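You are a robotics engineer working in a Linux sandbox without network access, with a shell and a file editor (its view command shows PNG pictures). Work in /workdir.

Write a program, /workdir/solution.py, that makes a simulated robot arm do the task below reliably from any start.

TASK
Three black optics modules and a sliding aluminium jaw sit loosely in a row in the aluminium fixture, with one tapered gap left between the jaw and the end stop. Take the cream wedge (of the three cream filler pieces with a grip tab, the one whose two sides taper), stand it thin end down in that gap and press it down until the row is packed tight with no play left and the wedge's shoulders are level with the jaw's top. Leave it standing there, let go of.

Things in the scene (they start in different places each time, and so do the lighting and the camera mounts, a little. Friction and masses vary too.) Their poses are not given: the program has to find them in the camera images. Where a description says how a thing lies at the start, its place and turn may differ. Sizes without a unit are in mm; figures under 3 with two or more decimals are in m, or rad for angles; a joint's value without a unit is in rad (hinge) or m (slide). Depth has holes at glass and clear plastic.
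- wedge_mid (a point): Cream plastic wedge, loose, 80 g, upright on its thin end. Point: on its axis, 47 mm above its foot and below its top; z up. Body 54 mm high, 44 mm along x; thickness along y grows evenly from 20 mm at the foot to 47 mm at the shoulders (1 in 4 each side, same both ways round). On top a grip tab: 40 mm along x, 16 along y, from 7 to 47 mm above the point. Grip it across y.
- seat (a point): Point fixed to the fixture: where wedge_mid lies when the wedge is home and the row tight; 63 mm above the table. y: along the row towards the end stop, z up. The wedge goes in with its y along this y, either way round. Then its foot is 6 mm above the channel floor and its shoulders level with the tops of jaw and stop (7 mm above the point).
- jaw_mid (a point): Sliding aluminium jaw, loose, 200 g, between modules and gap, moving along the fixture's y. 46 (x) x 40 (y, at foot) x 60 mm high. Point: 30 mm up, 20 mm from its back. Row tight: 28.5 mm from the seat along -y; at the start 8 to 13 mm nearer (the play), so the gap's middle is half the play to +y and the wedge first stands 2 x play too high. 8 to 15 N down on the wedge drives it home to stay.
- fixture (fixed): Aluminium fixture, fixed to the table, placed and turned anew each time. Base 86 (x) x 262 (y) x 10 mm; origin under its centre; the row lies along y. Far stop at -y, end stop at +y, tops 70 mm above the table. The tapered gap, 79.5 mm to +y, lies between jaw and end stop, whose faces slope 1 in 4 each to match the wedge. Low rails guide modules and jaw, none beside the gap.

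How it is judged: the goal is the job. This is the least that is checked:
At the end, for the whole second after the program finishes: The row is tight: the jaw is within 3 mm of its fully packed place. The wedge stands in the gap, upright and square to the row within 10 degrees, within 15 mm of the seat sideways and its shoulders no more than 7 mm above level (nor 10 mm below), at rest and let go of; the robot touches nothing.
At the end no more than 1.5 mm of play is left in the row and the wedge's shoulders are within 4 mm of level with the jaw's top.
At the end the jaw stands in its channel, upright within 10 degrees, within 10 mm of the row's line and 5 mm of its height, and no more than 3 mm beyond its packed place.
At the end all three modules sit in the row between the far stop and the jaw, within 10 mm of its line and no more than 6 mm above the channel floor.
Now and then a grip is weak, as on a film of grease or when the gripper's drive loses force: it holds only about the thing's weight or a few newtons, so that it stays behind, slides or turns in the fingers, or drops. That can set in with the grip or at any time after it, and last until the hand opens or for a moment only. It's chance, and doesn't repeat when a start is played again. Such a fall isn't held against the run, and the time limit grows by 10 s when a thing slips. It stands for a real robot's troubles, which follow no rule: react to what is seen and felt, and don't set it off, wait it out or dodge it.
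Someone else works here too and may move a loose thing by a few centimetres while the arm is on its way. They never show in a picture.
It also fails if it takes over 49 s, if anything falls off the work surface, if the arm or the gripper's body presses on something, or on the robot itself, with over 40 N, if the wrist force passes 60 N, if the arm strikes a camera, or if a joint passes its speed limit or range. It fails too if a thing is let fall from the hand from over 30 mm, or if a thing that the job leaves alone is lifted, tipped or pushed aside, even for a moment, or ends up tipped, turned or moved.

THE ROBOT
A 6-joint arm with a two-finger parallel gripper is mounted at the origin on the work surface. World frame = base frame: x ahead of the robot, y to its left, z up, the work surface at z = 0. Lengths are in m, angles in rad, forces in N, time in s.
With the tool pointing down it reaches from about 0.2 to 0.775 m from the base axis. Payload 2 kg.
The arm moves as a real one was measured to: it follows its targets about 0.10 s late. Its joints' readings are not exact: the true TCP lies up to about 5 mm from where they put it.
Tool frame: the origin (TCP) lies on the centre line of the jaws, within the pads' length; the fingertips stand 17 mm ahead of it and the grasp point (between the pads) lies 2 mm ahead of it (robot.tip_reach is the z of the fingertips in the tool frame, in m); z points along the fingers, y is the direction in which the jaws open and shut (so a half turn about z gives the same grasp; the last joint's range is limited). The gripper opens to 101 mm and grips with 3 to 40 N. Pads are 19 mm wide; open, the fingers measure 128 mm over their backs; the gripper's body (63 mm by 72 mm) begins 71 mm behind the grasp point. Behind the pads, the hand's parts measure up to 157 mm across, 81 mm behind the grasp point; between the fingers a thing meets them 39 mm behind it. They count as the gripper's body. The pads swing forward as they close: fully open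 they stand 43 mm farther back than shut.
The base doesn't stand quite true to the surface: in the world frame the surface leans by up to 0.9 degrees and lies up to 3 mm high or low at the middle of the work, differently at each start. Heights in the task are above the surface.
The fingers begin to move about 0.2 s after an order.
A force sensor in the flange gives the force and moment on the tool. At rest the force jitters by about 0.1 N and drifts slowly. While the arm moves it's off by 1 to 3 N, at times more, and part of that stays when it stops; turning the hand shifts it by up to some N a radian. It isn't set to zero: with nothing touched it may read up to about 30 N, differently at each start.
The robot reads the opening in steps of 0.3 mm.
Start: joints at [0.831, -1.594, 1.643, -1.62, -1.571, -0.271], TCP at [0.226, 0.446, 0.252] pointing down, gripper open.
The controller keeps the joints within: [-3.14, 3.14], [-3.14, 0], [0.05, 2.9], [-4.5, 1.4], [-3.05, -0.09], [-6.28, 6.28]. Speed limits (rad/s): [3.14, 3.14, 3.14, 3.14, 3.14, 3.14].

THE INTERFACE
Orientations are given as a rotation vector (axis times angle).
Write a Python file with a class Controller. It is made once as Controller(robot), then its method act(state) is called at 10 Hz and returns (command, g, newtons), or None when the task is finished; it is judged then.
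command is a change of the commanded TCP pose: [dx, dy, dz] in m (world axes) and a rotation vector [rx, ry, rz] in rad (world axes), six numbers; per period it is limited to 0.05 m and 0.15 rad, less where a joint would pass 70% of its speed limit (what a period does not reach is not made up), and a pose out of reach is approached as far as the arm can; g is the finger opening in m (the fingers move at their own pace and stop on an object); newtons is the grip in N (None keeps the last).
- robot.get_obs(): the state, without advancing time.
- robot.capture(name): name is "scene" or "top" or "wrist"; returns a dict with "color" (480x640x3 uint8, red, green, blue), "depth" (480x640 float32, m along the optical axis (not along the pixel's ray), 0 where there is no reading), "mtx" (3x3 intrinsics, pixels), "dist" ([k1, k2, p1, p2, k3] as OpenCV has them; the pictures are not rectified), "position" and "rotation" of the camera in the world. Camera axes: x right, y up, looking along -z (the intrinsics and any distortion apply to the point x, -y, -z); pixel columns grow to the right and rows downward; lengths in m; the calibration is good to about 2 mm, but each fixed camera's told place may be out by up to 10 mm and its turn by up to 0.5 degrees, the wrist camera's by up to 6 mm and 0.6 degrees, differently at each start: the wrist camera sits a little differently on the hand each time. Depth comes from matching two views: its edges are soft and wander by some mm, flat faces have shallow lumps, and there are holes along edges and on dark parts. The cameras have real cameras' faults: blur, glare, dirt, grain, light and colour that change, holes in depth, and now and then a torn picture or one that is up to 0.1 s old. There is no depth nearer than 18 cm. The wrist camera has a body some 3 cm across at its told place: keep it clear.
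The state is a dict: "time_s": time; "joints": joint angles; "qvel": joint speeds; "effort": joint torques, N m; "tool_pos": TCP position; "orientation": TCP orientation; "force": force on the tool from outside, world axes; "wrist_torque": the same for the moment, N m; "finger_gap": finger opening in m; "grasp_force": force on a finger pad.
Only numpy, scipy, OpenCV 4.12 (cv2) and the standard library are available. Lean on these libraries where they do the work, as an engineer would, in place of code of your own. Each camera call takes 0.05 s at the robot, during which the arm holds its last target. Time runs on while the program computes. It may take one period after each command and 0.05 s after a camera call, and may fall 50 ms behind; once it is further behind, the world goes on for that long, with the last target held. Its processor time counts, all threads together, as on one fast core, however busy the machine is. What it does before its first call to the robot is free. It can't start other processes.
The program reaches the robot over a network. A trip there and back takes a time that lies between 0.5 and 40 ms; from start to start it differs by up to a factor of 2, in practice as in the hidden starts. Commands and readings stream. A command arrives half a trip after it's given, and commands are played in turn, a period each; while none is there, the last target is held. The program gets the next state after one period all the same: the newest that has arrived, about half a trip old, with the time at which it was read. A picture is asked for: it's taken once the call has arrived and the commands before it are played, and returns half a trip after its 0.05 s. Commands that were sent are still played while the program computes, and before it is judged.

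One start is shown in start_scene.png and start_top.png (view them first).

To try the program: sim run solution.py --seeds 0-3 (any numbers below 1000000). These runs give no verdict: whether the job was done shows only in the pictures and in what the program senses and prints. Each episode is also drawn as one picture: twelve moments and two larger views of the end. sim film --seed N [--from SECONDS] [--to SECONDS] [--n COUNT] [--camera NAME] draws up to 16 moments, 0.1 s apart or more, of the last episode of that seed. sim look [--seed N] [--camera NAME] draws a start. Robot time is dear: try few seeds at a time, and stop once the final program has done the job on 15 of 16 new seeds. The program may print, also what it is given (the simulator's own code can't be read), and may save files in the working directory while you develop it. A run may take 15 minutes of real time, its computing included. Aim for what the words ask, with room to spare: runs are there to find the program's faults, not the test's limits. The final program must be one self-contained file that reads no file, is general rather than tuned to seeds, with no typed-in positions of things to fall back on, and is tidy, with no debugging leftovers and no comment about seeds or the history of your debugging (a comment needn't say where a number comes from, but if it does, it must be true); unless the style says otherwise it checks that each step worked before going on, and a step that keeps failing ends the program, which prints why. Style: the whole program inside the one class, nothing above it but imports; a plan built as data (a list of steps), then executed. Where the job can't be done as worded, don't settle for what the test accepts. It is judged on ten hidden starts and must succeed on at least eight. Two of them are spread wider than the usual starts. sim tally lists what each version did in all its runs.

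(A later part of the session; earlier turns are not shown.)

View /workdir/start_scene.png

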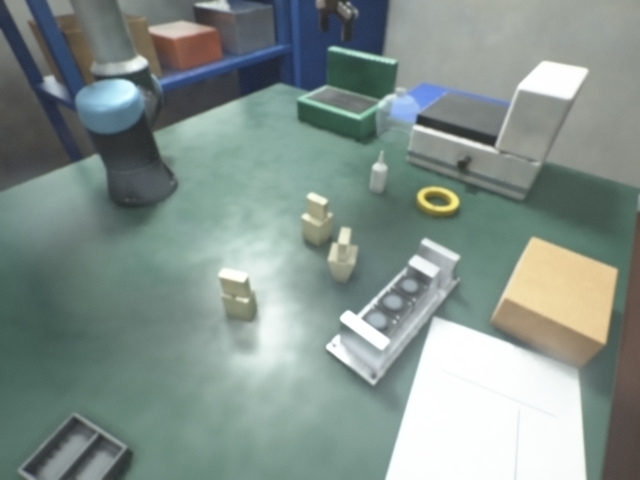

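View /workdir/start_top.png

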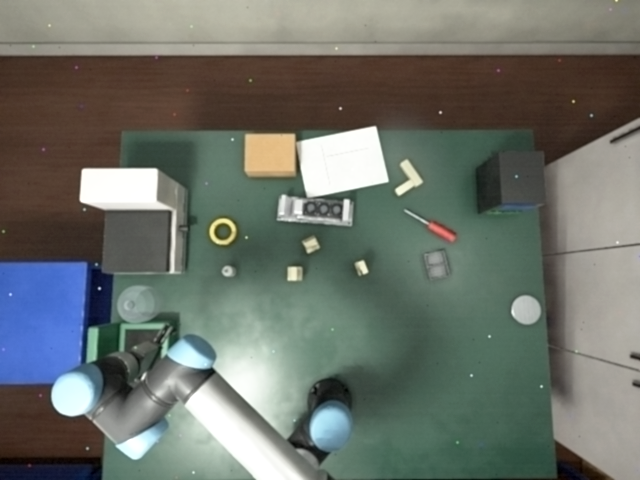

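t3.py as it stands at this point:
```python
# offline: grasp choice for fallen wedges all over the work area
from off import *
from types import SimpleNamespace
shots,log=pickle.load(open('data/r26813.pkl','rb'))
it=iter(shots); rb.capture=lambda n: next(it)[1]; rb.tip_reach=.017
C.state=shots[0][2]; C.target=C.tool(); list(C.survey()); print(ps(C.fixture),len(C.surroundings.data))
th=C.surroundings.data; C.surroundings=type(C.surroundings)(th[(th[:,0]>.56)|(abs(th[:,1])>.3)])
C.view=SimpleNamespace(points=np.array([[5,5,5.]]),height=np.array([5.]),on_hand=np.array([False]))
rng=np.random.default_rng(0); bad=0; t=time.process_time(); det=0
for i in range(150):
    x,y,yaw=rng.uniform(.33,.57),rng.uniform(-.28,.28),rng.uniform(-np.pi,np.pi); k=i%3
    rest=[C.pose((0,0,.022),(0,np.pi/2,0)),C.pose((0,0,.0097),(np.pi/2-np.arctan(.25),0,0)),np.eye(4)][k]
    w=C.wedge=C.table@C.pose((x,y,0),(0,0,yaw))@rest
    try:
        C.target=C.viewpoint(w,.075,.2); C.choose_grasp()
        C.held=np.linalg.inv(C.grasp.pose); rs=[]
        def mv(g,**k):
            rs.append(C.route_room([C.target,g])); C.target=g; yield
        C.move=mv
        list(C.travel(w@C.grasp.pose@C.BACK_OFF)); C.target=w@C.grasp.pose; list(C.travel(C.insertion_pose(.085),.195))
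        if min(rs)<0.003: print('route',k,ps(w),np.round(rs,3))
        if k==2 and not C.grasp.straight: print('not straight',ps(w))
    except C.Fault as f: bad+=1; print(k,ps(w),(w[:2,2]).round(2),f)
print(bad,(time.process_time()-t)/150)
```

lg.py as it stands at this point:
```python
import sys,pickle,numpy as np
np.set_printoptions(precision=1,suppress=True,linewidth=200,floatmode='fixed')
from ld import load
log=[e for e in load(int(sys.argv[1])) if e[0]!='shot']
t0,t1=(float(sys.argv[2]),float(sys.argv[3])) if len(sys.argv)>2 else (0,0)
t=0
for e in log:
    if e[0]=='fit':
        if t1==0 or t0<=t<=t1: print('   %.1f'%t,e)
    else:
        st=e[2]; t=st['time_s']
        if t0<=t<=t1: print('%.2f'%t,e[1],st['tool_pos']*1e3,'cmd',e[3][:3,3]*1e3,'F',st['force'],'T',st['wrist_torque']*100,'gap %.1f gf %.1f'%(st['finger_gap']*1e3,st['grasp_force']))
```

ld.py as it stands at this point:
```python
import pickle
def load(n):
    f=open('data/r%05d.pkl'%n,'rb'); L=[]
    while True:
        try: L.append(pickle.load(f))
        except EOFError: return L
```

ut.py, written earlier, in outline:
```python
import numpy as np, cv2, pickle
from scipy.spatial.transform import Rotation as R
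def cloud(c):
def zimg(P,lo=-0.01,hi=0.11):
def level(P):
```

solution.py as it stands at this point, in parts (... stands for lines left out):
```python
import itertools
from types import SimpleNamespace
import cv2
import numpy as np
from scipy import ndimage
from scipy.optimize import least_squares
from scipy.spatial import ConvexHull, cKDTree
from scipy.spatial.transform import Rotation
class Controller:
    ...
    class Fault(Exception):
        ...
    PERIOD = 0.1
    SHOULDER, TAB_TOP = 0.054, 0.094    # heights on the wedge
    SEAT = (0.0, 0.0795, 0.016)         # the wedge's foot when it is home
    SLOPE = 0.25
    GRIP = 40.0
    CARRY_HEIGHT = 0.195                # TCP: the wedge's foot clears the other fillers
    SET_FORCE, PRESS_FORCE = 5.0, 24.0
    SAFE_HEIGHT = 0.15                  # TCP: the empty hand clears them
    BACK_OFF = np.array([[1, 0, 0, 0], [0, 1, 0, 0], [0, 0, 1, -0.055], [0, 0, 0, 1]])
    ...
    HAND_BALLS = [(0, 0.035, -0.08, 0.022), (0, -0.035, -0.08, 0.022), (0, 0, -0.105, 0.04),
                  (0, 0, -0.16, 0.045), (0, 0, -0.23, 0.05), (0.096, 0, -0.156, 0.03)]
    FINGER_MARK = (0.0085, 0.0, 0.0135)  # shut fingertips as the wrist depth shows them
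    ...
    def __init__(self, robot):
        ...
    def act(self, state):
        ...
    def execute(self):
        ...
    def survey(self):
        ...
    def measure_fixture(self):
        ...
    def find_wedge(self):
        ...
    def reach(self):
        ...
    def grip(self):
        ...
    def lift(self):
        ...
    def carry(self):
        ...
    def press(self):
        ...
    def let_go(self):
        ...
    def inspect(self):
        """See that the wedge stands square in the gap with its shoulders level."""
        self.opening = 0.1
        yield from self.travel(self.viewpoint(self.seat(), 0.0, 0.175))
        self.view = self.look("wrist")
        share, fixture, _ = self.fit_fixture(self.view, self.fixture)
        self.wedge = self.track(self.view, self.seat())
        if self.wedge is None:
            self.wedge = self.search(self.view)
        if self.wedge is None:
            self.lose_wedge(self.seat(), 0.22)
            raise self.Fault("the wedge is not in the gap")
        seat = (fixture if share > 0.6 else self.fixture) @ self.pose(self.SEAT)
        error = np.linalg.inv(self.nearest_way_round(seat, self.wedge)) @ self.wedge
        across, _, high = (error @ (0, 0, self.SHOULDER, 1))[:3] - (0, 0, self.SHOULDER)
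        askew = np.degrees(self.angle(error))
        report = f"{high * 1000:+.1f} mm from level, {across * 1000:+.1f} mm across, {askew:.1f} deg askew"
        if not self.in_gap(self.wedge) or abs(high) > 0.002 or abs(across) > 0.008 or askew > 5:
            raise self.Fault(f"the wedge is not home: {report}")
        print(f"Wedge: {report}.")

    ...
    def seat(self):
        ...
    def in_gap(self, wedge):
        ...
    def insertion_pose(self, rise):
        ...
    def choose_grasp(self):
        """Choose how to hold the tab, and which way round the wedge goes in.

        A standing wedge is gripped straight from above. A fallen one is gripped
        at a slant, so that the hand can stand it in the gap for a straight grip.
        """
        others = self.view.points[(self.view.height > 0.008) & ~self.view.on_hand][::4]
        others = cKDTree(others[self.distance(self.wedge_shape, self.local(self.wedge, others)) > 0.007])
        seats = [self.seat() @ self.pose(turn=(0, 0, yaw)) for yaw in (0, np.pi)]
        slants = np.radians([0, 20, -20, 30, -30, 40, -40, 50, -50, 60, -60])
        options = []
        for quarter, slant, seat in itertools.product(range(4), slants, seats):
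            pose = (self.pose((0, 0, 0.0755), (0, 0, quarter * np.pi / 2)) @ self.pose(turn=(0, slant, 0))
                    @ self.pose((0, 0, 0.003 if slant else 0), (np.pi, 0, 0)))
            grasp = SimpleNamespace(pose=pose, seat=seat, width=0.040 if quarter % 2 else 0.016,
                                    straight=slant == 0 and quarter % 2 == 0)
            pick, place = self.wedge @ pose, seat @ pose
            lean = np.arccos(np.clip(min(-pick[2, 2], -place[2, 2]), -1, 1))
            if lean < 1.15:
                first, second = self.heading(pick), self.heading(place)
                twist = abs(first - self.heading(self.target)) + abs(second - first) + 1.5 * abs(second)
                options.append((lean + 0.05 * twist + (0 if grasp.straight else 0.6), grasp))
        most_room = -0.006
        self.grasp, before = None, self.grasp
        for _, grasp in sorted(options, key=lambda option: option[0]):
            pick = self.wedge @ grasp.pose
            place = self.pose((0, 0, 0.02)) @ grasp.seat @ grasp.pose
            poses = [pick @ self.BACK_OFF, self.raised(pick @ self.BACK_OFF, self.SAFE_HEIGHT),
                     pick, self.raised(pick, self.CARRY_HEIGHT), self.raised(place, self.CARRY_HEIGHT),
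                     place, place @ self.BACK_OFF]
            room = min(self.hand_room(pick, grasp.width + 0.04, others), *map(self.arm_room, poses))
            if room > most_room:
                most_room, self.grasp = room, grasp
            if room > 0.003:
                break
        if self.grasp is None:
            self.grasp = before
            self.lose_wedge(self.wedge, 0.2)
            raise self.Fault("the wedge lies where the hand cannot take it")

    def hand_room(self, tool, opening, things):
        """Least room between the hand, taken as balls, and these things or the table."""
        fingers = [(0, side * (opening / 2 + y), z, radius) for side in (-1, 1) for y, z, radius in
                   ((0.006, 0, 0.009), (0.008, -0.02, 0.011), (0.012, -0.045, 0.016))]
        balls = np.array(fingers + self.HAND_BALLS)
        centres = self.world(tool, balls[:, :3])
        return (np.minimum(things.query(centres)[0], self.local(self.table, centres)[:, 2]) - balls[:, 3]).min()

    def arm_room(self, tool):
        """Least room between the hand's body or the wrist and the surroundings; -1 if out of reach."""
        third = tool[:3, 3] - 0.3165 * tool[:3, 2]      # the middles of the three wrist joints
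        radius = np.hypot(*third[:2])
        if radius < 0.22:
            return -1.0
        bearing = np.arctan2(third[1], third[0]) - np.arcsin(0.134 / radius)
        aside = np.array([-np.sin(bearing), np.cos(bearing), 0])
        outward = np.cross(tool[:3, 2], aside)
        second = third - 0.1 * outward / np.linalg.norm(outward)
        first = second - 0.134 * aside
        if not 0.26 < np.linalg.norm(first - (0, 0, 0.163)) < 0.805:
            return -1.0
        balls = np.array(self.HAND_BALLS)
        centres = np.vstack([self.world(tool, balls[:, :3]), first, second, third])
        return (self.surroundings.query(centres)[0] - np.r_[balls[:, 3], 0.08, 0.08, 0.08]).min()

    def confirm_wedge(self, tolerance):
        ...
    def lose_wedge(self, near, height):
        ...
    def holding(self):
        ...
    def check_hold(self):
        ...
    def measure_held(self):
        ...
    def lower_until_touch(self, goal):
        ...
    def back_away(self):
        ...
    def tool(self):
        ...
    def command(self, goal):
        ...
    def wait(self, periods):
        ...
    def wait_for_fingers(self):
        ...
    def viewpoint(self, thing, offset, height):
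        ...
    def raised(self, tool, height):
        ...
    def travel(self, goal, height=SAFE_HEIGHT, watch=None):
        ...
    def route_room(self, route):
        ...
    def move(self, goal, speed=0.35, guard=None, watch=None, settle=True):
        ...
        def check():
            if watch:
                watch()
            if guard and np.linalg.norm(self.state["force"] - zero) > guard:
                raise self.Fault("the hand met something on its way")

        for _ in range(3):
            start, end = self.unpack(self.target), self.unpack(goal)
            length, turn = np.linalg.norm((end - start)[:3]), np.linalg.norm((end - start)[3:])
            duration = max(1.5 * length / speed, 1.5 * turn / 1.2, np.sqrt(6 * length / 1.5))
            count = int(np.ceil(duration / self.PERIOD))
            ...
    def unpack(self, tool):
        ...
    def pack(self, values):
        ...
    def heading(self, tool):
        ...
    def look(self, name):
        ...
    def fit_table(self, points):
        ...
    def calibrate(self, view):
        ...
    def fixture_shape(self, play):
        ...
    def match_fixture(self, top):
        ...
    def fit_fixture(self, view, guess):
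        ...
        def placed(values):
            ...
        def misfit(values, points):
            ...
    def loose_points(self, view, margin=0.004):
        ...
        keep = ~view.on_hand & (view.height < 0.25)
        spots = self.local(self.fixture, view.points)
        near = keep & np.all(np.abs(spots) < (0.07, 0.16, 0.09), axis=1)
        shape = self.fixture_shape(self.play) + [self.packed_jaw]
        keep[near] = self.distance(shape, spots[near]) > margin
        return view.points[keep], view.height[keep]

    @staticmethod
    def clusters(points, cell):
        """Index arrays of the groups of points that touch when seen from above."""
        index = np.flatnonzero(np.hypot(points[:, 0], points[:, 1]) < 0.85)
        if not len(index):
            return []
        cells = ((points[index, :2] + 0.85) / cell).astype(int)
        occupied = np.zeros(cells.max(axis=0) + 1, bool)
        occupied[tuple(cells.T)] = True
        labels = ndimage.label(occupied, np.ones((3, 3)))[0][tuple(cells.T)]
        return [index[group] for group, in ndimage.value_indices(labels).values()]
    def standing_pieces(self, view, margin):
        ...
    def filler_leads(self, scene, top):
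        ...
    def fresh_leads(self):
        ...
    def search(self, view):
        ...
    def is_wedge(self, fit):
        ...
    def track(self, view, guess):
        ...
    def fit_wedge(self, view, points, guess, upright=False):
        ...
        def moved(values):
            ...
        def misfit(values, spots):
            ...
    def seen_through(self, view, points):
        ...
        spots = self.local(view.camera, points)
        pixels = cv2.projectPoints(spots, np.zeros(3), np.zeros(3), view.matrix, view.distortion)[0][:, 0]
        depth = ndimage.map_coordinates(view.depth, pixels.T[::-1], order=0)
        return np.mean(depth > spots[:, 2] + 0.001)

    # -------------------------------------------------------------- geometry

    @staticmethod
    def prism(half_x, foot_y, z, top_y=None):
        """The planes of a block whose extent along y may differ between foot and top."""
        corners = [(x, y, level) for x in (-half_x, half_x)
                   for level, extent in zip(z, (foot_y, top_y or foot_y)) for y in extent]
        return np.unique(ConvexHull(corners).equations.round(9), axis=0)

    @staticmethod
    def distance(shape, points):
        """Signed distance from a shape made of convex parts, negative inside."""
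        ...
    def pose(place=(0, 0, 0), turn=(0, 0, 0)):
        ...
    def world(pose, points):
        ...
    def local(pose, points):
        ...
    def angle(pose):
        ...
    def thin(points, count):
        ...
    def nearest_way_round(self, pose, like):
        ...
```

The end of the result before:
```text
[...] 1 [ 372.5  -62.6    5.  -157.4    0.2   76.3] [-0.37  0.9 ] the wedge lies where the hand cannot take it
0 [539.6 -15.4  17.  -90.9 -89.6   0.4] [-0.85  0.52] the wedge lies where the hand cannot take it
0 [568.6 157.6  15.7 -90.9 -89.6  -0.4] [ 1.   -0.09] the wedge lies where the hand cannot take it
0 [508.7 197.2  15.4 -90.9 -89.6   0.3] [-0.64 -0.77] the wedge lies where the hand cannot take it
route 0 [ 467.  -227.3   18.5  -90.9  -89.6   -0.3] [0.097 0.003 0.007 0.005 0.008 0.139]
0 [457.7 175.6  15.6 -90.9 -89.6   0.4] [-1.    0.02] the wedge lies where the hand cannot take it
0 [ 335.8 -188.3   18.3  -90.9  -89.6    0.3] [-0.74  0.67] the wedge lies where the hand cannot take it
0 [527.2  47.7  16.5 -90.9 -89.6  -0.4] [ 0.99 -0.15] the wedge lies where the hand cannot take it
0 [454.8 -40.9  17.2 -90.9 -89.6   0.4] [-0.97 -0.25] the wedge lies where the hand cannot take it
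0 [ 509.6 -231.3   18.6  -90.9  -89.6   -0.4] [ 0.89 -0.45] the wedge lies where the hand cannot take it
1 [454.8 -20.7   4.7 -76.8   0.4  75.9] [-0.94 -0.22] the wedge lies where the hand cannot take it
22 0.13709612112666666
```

```bash
cd /workdir; python3 - <<'E'
s=open('solution.py').read()
def rep(a,b,n=1):
    global s
    assert s.count(a)>=1,a
    s=s.replace(a,b)
rep("[0, 20, -20, 30, -30, 40, -40, 50, -50, 60, -60]","[0, *range(-75, -20, 10), *range(25, 80, 10)]")
rep("if lean < 1.15:","if lean < 1.35:")
rep("if radius < 0.22:","if radius < 0.18:")
rep("if not 0.26 <","if not 0.19 <")
rep("third = tool[:3, 3] - 0.3165 * tool[:3, 2]      # the middles of the three wrist joints","third = self.wrist(tool)    # first, second, third: the middles of the three wrist joints")
rep('''    def arm_room''','''    @staticmethod
    def wrist(tool):
        return tool[:3, 3] - 0.3165 * tool[:3, 2]

    def arm_room''')
rep('''            duration = max(1.5 * length / speed, 1.5 * turn / 1.2, np.sqrt(6 * length / 1.5))
''','''            here, there = self.wrist(self.target)[:2], self.wrist(goal)[:2]
            swing = np.linalg.norm(there - here) / min(np.linalg.norm(here), np.linalg.norm(there))
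            duration = max(1.5 * length / speed, 1.25 * turn, 1.5 * swing, 2 * np.sqrt(length))
''')
open('solution.py','w').write(s)
E
OMP_NUM_THREADS=1 python3 t3.py;  (cat solution.py devtail.py inj_drop.py; echo WHEN=8) > dev.py; sim run dev.py --seeds 9
```

```text
[625.2 -14.8   2.9  10.   -0.3  -0. ] 25900
0 [401.9 -43.1  17.2 -90.9 -89.6   0.4] [-0.98 -0.18] the wedge lies where the hand cannot take it
0 [345.9 191.3  15.5 -90.9 -89.6   0.4] [-0.91 -0.41] the wedge lies where the hand cannot take it
0 [427.6 229.7  15.2 -90.9 -89.6   0.4] [-0.96 -0.27] the wedge lies where the hand cannot take it
route 0 [ 467.  -227.3   18.5  -90.9  -89.6   -0.3] [0.097 0.002 0.009 0.004 0.026 0.135]
0 [ 335.8 -188.3   18.3  -90.9  -89.6    0.3] [-0.74  0.67] the wedge lies where the hand cannot take it
0 [454.8 -40.9  17.2 -90.9 -89.6   0.4] [-0.97 -0.25] the wedge lies where the hand cannot take it
0 [ 509.6 -231.3   18.6  -90.9  -89.6   -0.4] [ 0.89 -0.45] the wedge lies where the hand cannot take it
6 0.17446155868666668
seed 9: ran (30.16 s, 0.33 s of it while the program computed)
  peaks (forces smoothed over 0.04 s; joint_speed as a share of its limit): {'wrist_N': 7.9, 'joint_speed': 0.46}; upsets: ['wedge was moved 22 mm at 4.2 s']
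  printed:
    data/r37751.pkl
    fix [642.6, -7.5, -5.1, 9.8, -0.5, -0.2] play 11.1 shift [-1.9 -3.   2.8]
    lift held [-0.5, -0.5, -0.1, 0.7, -0.4, -0.1]
    INJECT drop 9.4917
    9.8 s, carry: the wedge has dropped
    grasp 0.04 [ 0.44 -0.1   0.03 -0.22 -0.49 -0.4 ]
    lift held [-1.1, -0.2, 0.1, 0.2, 0.7, 0.3]
    carry held [-0.4, -0.2, -0.4, 0.3, 1.7, 0.3]
    Wedge: +0.3 mm from level, -3.5 mm across, 1.1 deg askew.
    28.8 s: the wedge is home.
    gf [34.5 34.5 37.3 37.6]
    survey 0.1, measure fixture 3.1, find wedge 4.9, reach 7.4, grip 8.1, lift 8.7, find wedge 11.9, reach 16.4, grip 17.1, lift 17.7, carry 21.8, press 24.8, let go 26.0, inspect 28.8
seed 9 drawn, picture: /workdir/pics/film_12_9.png
1 run
```

```bash
cd /workdir; python3 - <<'E'
s=open('solution.py').read()
def rep(a,b,n=1):
    global s
    assert s.count(a)>=1,a
    s=s.replace(a,b)
rep('''abs(high) > 0.002 or''','''abs(high) > 0.0015 or''')
rep('''        print(f"Wedge''','''        if not self.grasp.straight:
            raise self.Fault("the wedge stands in the gap but is still to be pressed")
        print(f"Wedge''')
open('solution.py','w').write(s)
E
cat > inj2.py <<'E'

class Controller(Controller):
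    left=None; weak=None
    def hook(s,out):
        if out is None: return out
        if MODE=='weak':
            if s.step=='press' and s.weak is None: s.weak=True; print('INJECT weak')
            if s.step=='let go': s.weak=False
            return (out[0],out[1],3.0) if s.weak else out
        if s.step=='carry' and s.left is None and np.linalg.norm((s.target-s.seat())[:2,3])<MODE:
            s.left=3; print('INJECT drop',s.state['time_s'])
        if s.left:
            s.left-=1; return out[0],0.024,out[2]
        return out
E
(cat solution.py devtail.py inj2.py; echo "MODE='weak'") > dev.py; sim run dev.py --seeds 10
(cat solution.py devtail.py inj2.py; echo "MODE=0.16") > dev.py; sim run dev.py --seeds 11-12
(cat solution.py devtail.py inj2.py; echo "MODE=0.04") > dev.py; sim run dev.py --seeds 13-14
```

```text
seed 10: ran (20.67 s, 0.25 s of it while the program computed)
  peaks (forces smoothed over 0.04 s; joint_speed as a share of its limit): {'wrist_N': 24.24, 'joint_speed': 0.34}
  printed:
    data/r18354.pkl
    fix [630.4, -56.9, -4.8, -11.8, -0.9, 0.6] play 11.5 shift [ 3.   3.3 -0.6]
    lift held [0.0, -0.5, -0.1, 0.0, 0.1, -0.6]
    carry held [0.1, 0.3, -0.1, 0.4, 0.2, -0.6]
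    INJECT weak
    Wedge: -0.1 mm from level, +1.0 mm across, 0.7 deg askew.
    19.3 s: the wedge is home.
    gf [ 2.5  2.6  4.3 35.3]
    survey 0.1, measure fixture 3.4, find wedge 4.7, reach 7.0, grip 7.7, lift 8.3, carry 11.3, press 17.4, let go 18.6, inspect 19.3
seed 10 drawn, picture: /workdir/pics/film_13_10.png
1 run
seed 11: ran (34.98 s, 1.43 s of it while the program computed)
  peaks (forces smoothed over 0.04 s; joint_speed as a share of its limit): {'wrist_N': 2.82, 'joint_speed': 0.54}
  printed:
    data/r37307.pkl
    fix [605.4, 81.7, -5.8, -16.1, -0.0, -0.7] play 10.3 shift [ 3.9 -2.6  0.6]
    lift held [0.5, -0.8, -0.2, -0.2, 0.5, 0.0]
    INJECT drop 10.2
    10.5 s, carry: the wedge has dropped
    14.9 s, reach: the wedge is no longer there
    21.1 s, reach: the wedge is no longer there
    27.4 s, reach: the wedge is no longer there
    33.6 s, reach: the wedge is no longer there
    Giving up: 'reach' failed 4 times.
    gf [35.3 35.3 35.3 35.4]
    survey 0.1, measure fixture 3.2, find wedge 5.0, reach 7.3, grip 8.2, lift 8.8, find wedge 11.4, find wedge 17.9, find wedge 24.2, find wedge 30.4
seed 12: ran (39.1 s, 0.62 s of it while the program computed)
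  peaks (forces smoothed over 0.04 s; joint_speed as a share of its limit): {'wrist_N': 23.7, 'joint_speed': 0.45}
  printed:
    data/r01517.pkl
    fix [651.0, 137.8, -1.7, -11.2, 0.3, -0.1] play 12.5 shift [-3.3 -0.1  3.4]
    lift held [0.1, -0.6, -0.0, -0.4, 0.0, 0.1]
    INJECT drop 10.275
    10.6 s, carry: the wedge has dropped
    grasp 0.04 [ 0.49  0.23  0.03 -0.03 -0.2   3.05]
    lift held [0.2, -0.6, -0.1, 0.1, 0.3, -0.3]
    carry held [-0.3, -0.6, -0.3, 0.2, 0.0, -0.5]
    29.7 s, inspect: the wedge is not home: +23.7 mm from level, -1.3 mm across, 0.6 deg askew
    lift held [0.0, -0.0, 0.0, 0.0, 0.0, 0.0]
    carry held [0.0, -0.0, 0.0, 0.0, 0.0, 0.0]
    Wedge: +0.3 mm from level, +0.8 mm across, 0.8 deg askew.
    37.7 s: the wedge is home.
    gf [34.5 34.5 37.3 38.3]
    survey 0.1, measure fixture 3.0, find wedge 5.1, reach 7.4, grip 8.1, lift 8.7, find wedge 11.4, reach 17.5, grip 18.3, lift 18.9, carry 23.6, press 25.4, let go 26.6, find wedge 29.7, reach 31.6, grip 32.4, lift 32.4, carry 32.4, press 35.8, let go 37.0, inspect 37.7
seed 11 drawn, picture: /workdir/pics/film_15_11.png
seed 12 drawn, picture: /workdir/pics/film_15_12.png
2 run
seed 13: ran (18.74 s, 0.42 s of it while the program computed)
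  peaks (forces smoothed over 0.04 s; joint_speed as a share of its limit): {'wrist_N': 23.08, 'joint_speed': 0.44}; upsets: ['wedge was moved 32 mm at 1.6 s']
  printed:
    data/r52905.pkl
    fix [586.2, 111.4, -2.3, -8.2, -0.6, -0.2] play 8.1 shift [-1.6 -3.5  3.2]
    lift held [-0.3, -0.1, -0.1, -0.3, -0.0, -0.4]
    INJECT drop 9.9333
    10.2 s, carry: the wedge has dropped
    lift held [-0.0, 0.0, 0.0, 0.0, 0.0, 0.0]
    carry held [-0.0, 0.0, 0.0, 0.0, 0.0, 0.0]
    Wedge: -0.1 mm from level, +0.5 mm across, 1.3 deg askew.
    17.4 s: the wedge is home.
    gf [34.5 34.5 34.5 38.7]
    survey 0.1, measure fixture 2.8, find wedge 4.4, reach 7.1, grip 7.9, lift 8.5, find wedge 11.1, reach 13.5, grip 14.3, lift 14.3, carry 14.3, press 15.5, let go 16.7, inspect 17.4
seed 14: ran (20.52 s, 0.5 s of it while the program computed)
  peaks (forces smoothed over 0.04 s; joint_speed as a share of its limit): {'wrist_N': 27.04, 'joint_speed': 0.34}
  printed:
    data/r44497.pkl
    4.4 s, measure fixture: the gap is at the other end
    fix [659.6, -113.2, -2.4, 12.5, 0.2, 0.0] play 11.1 shift [ 1.3 -1.6  2.9]
    lift held [0.1, 0.6, -0.3, 0.1, 0.3, 0.1]
    INJECT drop 12.2167
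    12.5 s, carry: the wedge has dropped
    lift held [0.0, -0.0, 0.0, 0.0, 0.0, 0.0]
    carry held [0.0, -0.0, 0.0, 0.0, 0.0, 0.0]
    Wedge: -0.0 mm from level, +1.8 mm across, 1.3 deg askew.
    19.2 s: the wedge is home.
    gf [34.5 34.5 34.5 38.9]
    survey 0.1, measure fixture 5.6, find wedge 6.9, reach 9.2, grip 10.0, lift 10.6, find wedge 13.4, reach 15.8, grip 16.6, lift 16.6, carry 16.6, press 17.3, let go 18.5, inspect 19.2
seed 13 drawn, picture: /workdir/pics/film_17_13.png
seed 14 drawn, picture: /workdir/pics/film_17_14.png
2 run
```

View /workdir/pics/film_15_11.png

```bash
cd /workdir; python3 lg.py 37307 | head -40; python3 -c "
from ld import load
from ut import *
S=[e for e in load(37307) if e[0]=='shot']
print([(e[1],e[4],round(e[3]['time_s'],1)) for e in S])
S=[e for e in S if e[3]['time_s']>11][:2]+[e for e in load(44497) if e[0]=='shot'][:1]
cv2.imwrite('m1.png',np.hstack([np.vstack([e[2]['color'][...,::-1],zimg(cloud(e[2]))]) for e in S]))
"
```

View /workdir/m1.png

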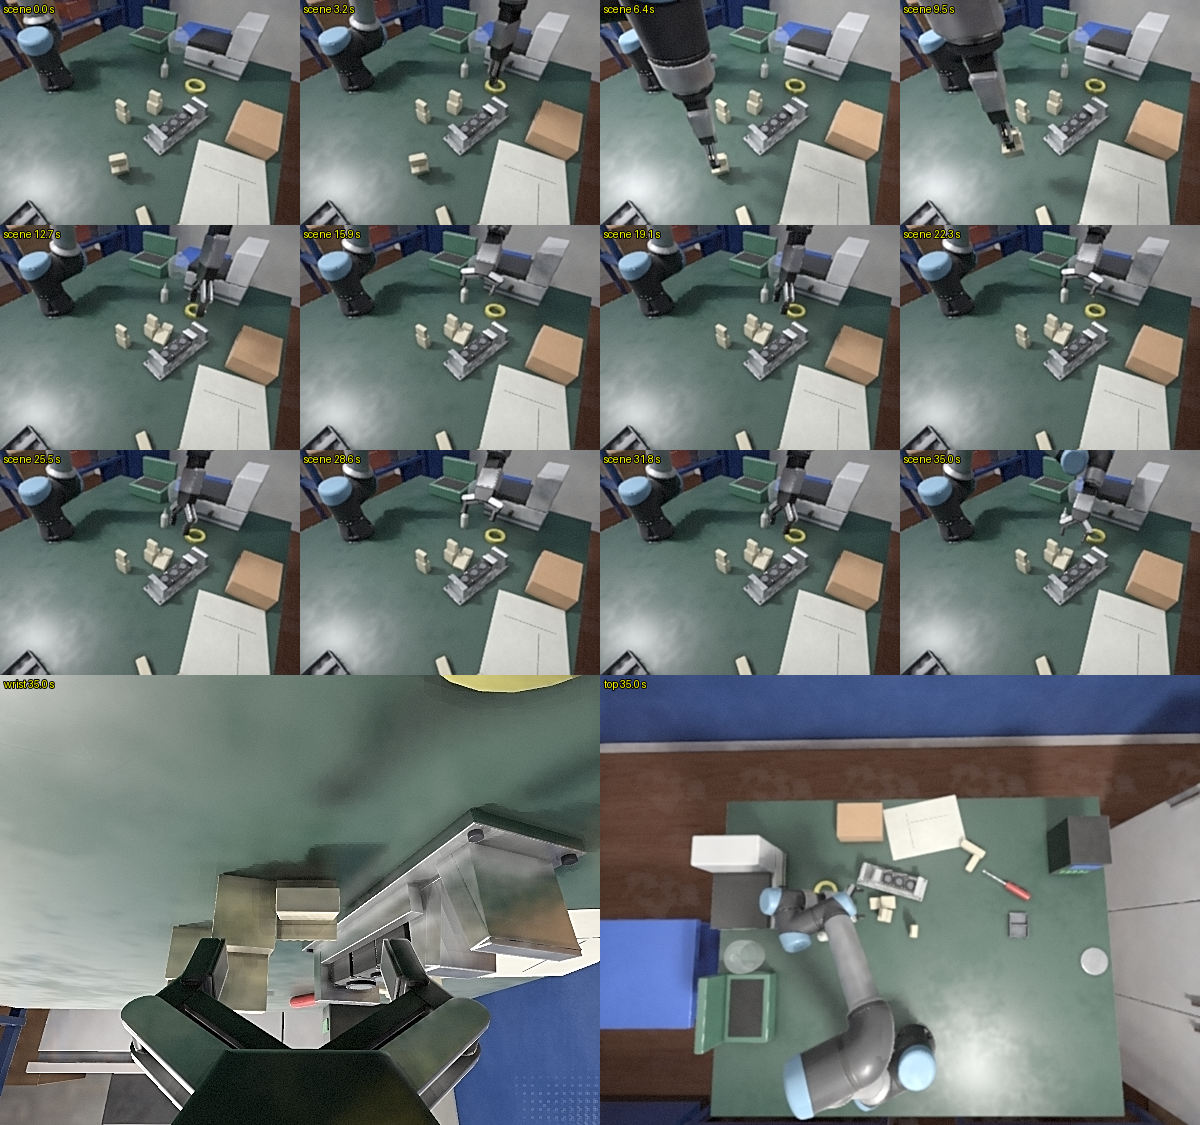

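```text
0.00 survey [225.9 446.1 252.0] cmd [225.9 446.1 252.0] F [-3.6  2.4 -2.9] T [-3.5 -1.8  3.6] gap 100.8 gf 0.0
   0.0 ('fit', 'survey', [-631.4, 565.2, 25.5, 29.4, -0.1, -0.4], '0.34 0.44 0.50')
   0.0 ('fit', 'survey', [391.1, 335.4, -15.0, 126.8, -0.4, 0.1], '0.77 0.59 0.33')
   0.0 ('fit', 'survey', [411.6, -5.7, -4.6, 174.4, -0.2, 0.4], '0.86 0.82 0.64')
   0.0 ('fit', 'survey', [482.3, 101.5, -5.6, 0.9, 0.1, -0.4], '0.81 0.00 0.00')
   0.0 ('fit', 'survey', [537.0, -168.5, -3.2, 47.0, -0.2, -0.4], '1.00 0.00 0.50')
   4.9 ('fit', 'find wedge', [415.5, -0.3, -7.5, 177.0, -0.4, 0.4], '1.00 0.96 0.87')
   4.9 ('fit', 'find wedge', [541.8, -163.6, -5.4, 46.7, -0.1, -0.6], '1.00 0.00 0.38')
   5.9 ('fit', 'reach', [541.7, -163.4, -5.5, 47.6, -0.1, -0.2], '1.00 0.00 0.19')
   7.2 ('fit', 'reach', [540.6, -161.9, -5.5, 46.6, 0.2, -0.4], '1.00 0.00 0.29')
   8.7 ('fit', 'lift', [542.5, -163.5, 9.3, 47.3, 0.4, -0.2], '1.00 0.00 0.32')
   11.3 ('fit', 'find wedge', [500.2, 108.9, -7.0, -171.7, 0.0, 0.7], '0.38 0.64 0.00')
   11.3 ('fit', 'find wedge', [489.1, 106.7, 8.9, -66.2, -62.1, -26.0], '0.45 0.78 0.24')
   11.3 ('fit', 'find wedge', [533.1, 71.5, -0.6, 18.1, -53.7, -33.4], '0.57 0.56 0.27')
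   11.3 ('fit', 'find wedge', [564.2, 118.9, -0.8, -112.6, -54.0, 26.2], '0.36 0.59 0.58')
   11.3 ('fit', 'find wedge', [524.2, 155.5, 8.2, 0.5, -79.0, 11.0], '0.51 0.27 0.35')
   11.3 ('fit', 'find wedge', [515.7, 157.8, 15.0, 7.8, -0.8, 84.9], '0.57 0.54 0.65')
   11.3 ('fit', 'find wedge', [526.2, 74.5, -9.6, 93.4, -61.7, 2.9], '0.68 0.31 0.19')
   11.3 ('fit', 'find wedge', [524.7, 72.1, 3.4, -176.0, 0.2, 76.5], '1.00 0.00 0.48')
   11.3 ('fit', 'find wedge', [535.5, 83.6, -5.2, -86.1, 62.0, 5.9], '0.72 0.53 0.26')
   14.8 ('fit', 'reach', [478.2, 71.7, 29.2, 168.4, 39.4, 50.5], '0.56 0.75 0.21')
   17.8 ('fit', 'find wedge', [489.3, 107.9, -7.0, -176.0, 0.0, 0.7], '0.48 0.37 0.00')
   17.8 ('fit', 'find wedge', [489.5, 103.7, 10.3, -67.4, -58.7, -29.4], '0.44 0.82 0.25')
   17.8 ('fit', 'find wedge', [529.5, 73.7, 4.1, 10.7, -62.4, -26.5], '0.53 0.59 0.48')
   17.8 ('fit', 'find wedge', [562.3, 109.8, 5.0, -114.0, -56.2, 28.2], '0.36 0.56 0.67')
   17.8 ('fit', 'find wedge', [529.3, 155.1, 7.5, -24.0, -82.2, 7.5], '0.54 0.24 0.38')
   17.8 ('fit', 'find wedge', [516.1, 154.9, 18.8, 7.6, 3.1, 83.3], '0.65 0.19 0.61')
   17.8 ('fit', 'find wedge', [515.3, 80.7, -8.8, 116.3, -45.4, 23.9], '0.51 0.54 0.03')
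   17.8 ('fit', 'find wedge', [524.9, 71.9, 3.2, -176.0, 0.2, 76.5], '1.00 0.00 0.50')
   17.8 ('fit', 'find wedge', [535.8, 82.4, -5.9, -85.7, 62.0, 6.1], '0.72 0.51 0.25')
   21.1 ('fit', 'reach', [480.2, 71.4, 28.8, 169.0, 39.6, 50.3], '0.55 0.71 0.25')
   24.1 ('fit', 'find wedge', [491.5, 108.2, -7.0, -172.7, 0.1, 0.7], '0.46 0.45 0.00')
   24.1 ('fit', 'find wedge', [489.4, 103.8, 12.8, -72.6, -57.9, -31.1], '0.43 0.83 0.30')
   24.1 ('fit', 'find wedge', [529.9, 74.1, 3.7, 12.0, -60.5, -28.1], '0.54 0.55 0.50')
   24.1 ('fit', 'find wedge', [562.4, 111.4, 3.5, -116.2, -54.2, 28.7], '0.37 0.57 0.70')
   24.1 ('fit', 'find wedge', [528.7, 154.8, 7.5, -29.7, -82.9, 6.5], '0.55 0.27 0.38')
   24.1 ('fit', 'find wedge', [515.8, 156.2, 19.1, 7.9, 3.0, 83.3], '0.66 0.12 0.62')
   24.1 ('fit', 'find wedge', [489.7, 94.9, 7.0, 105.7, -37.4, 48.5], '0.41 0.76 0.10')
   24.1 ('fit', 'find wedge', [525.1, 72.0, 3.4, -175.8, -0.1, 76.6], '1.00 0.00 0.50')
   24.1 ('fit', 'find wedge', [535.8, 82.7, -5.5, -85.4, 62.2, 5.9], '0.70 0.51 0.25')
[('top', 'survey', 0.1), ('scene', 'survey', 0.1), ('wrist', 'measure fixture', 3.2), ('wrist', 'measure fixture', 3.2), ('wrist', 'find wedge', 5.0), ('wrist', 'reach', 6.0), ('wrist', 'reach', 7.3), ('wrist', 'lift', 8.8), ('wrist', 'find wedge', 11.4), ('wrist', 'reach', 14.9), ('wrist', 'find wedge', 17.9), ('wrist', 'reach', 21.1), ('wrist', 'find wedge', 24.2), ('wrist', 'reach', 27.4), ('wrist', 'find wedge', 30.4), ('wrist', 'reach', 33.6)]
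```

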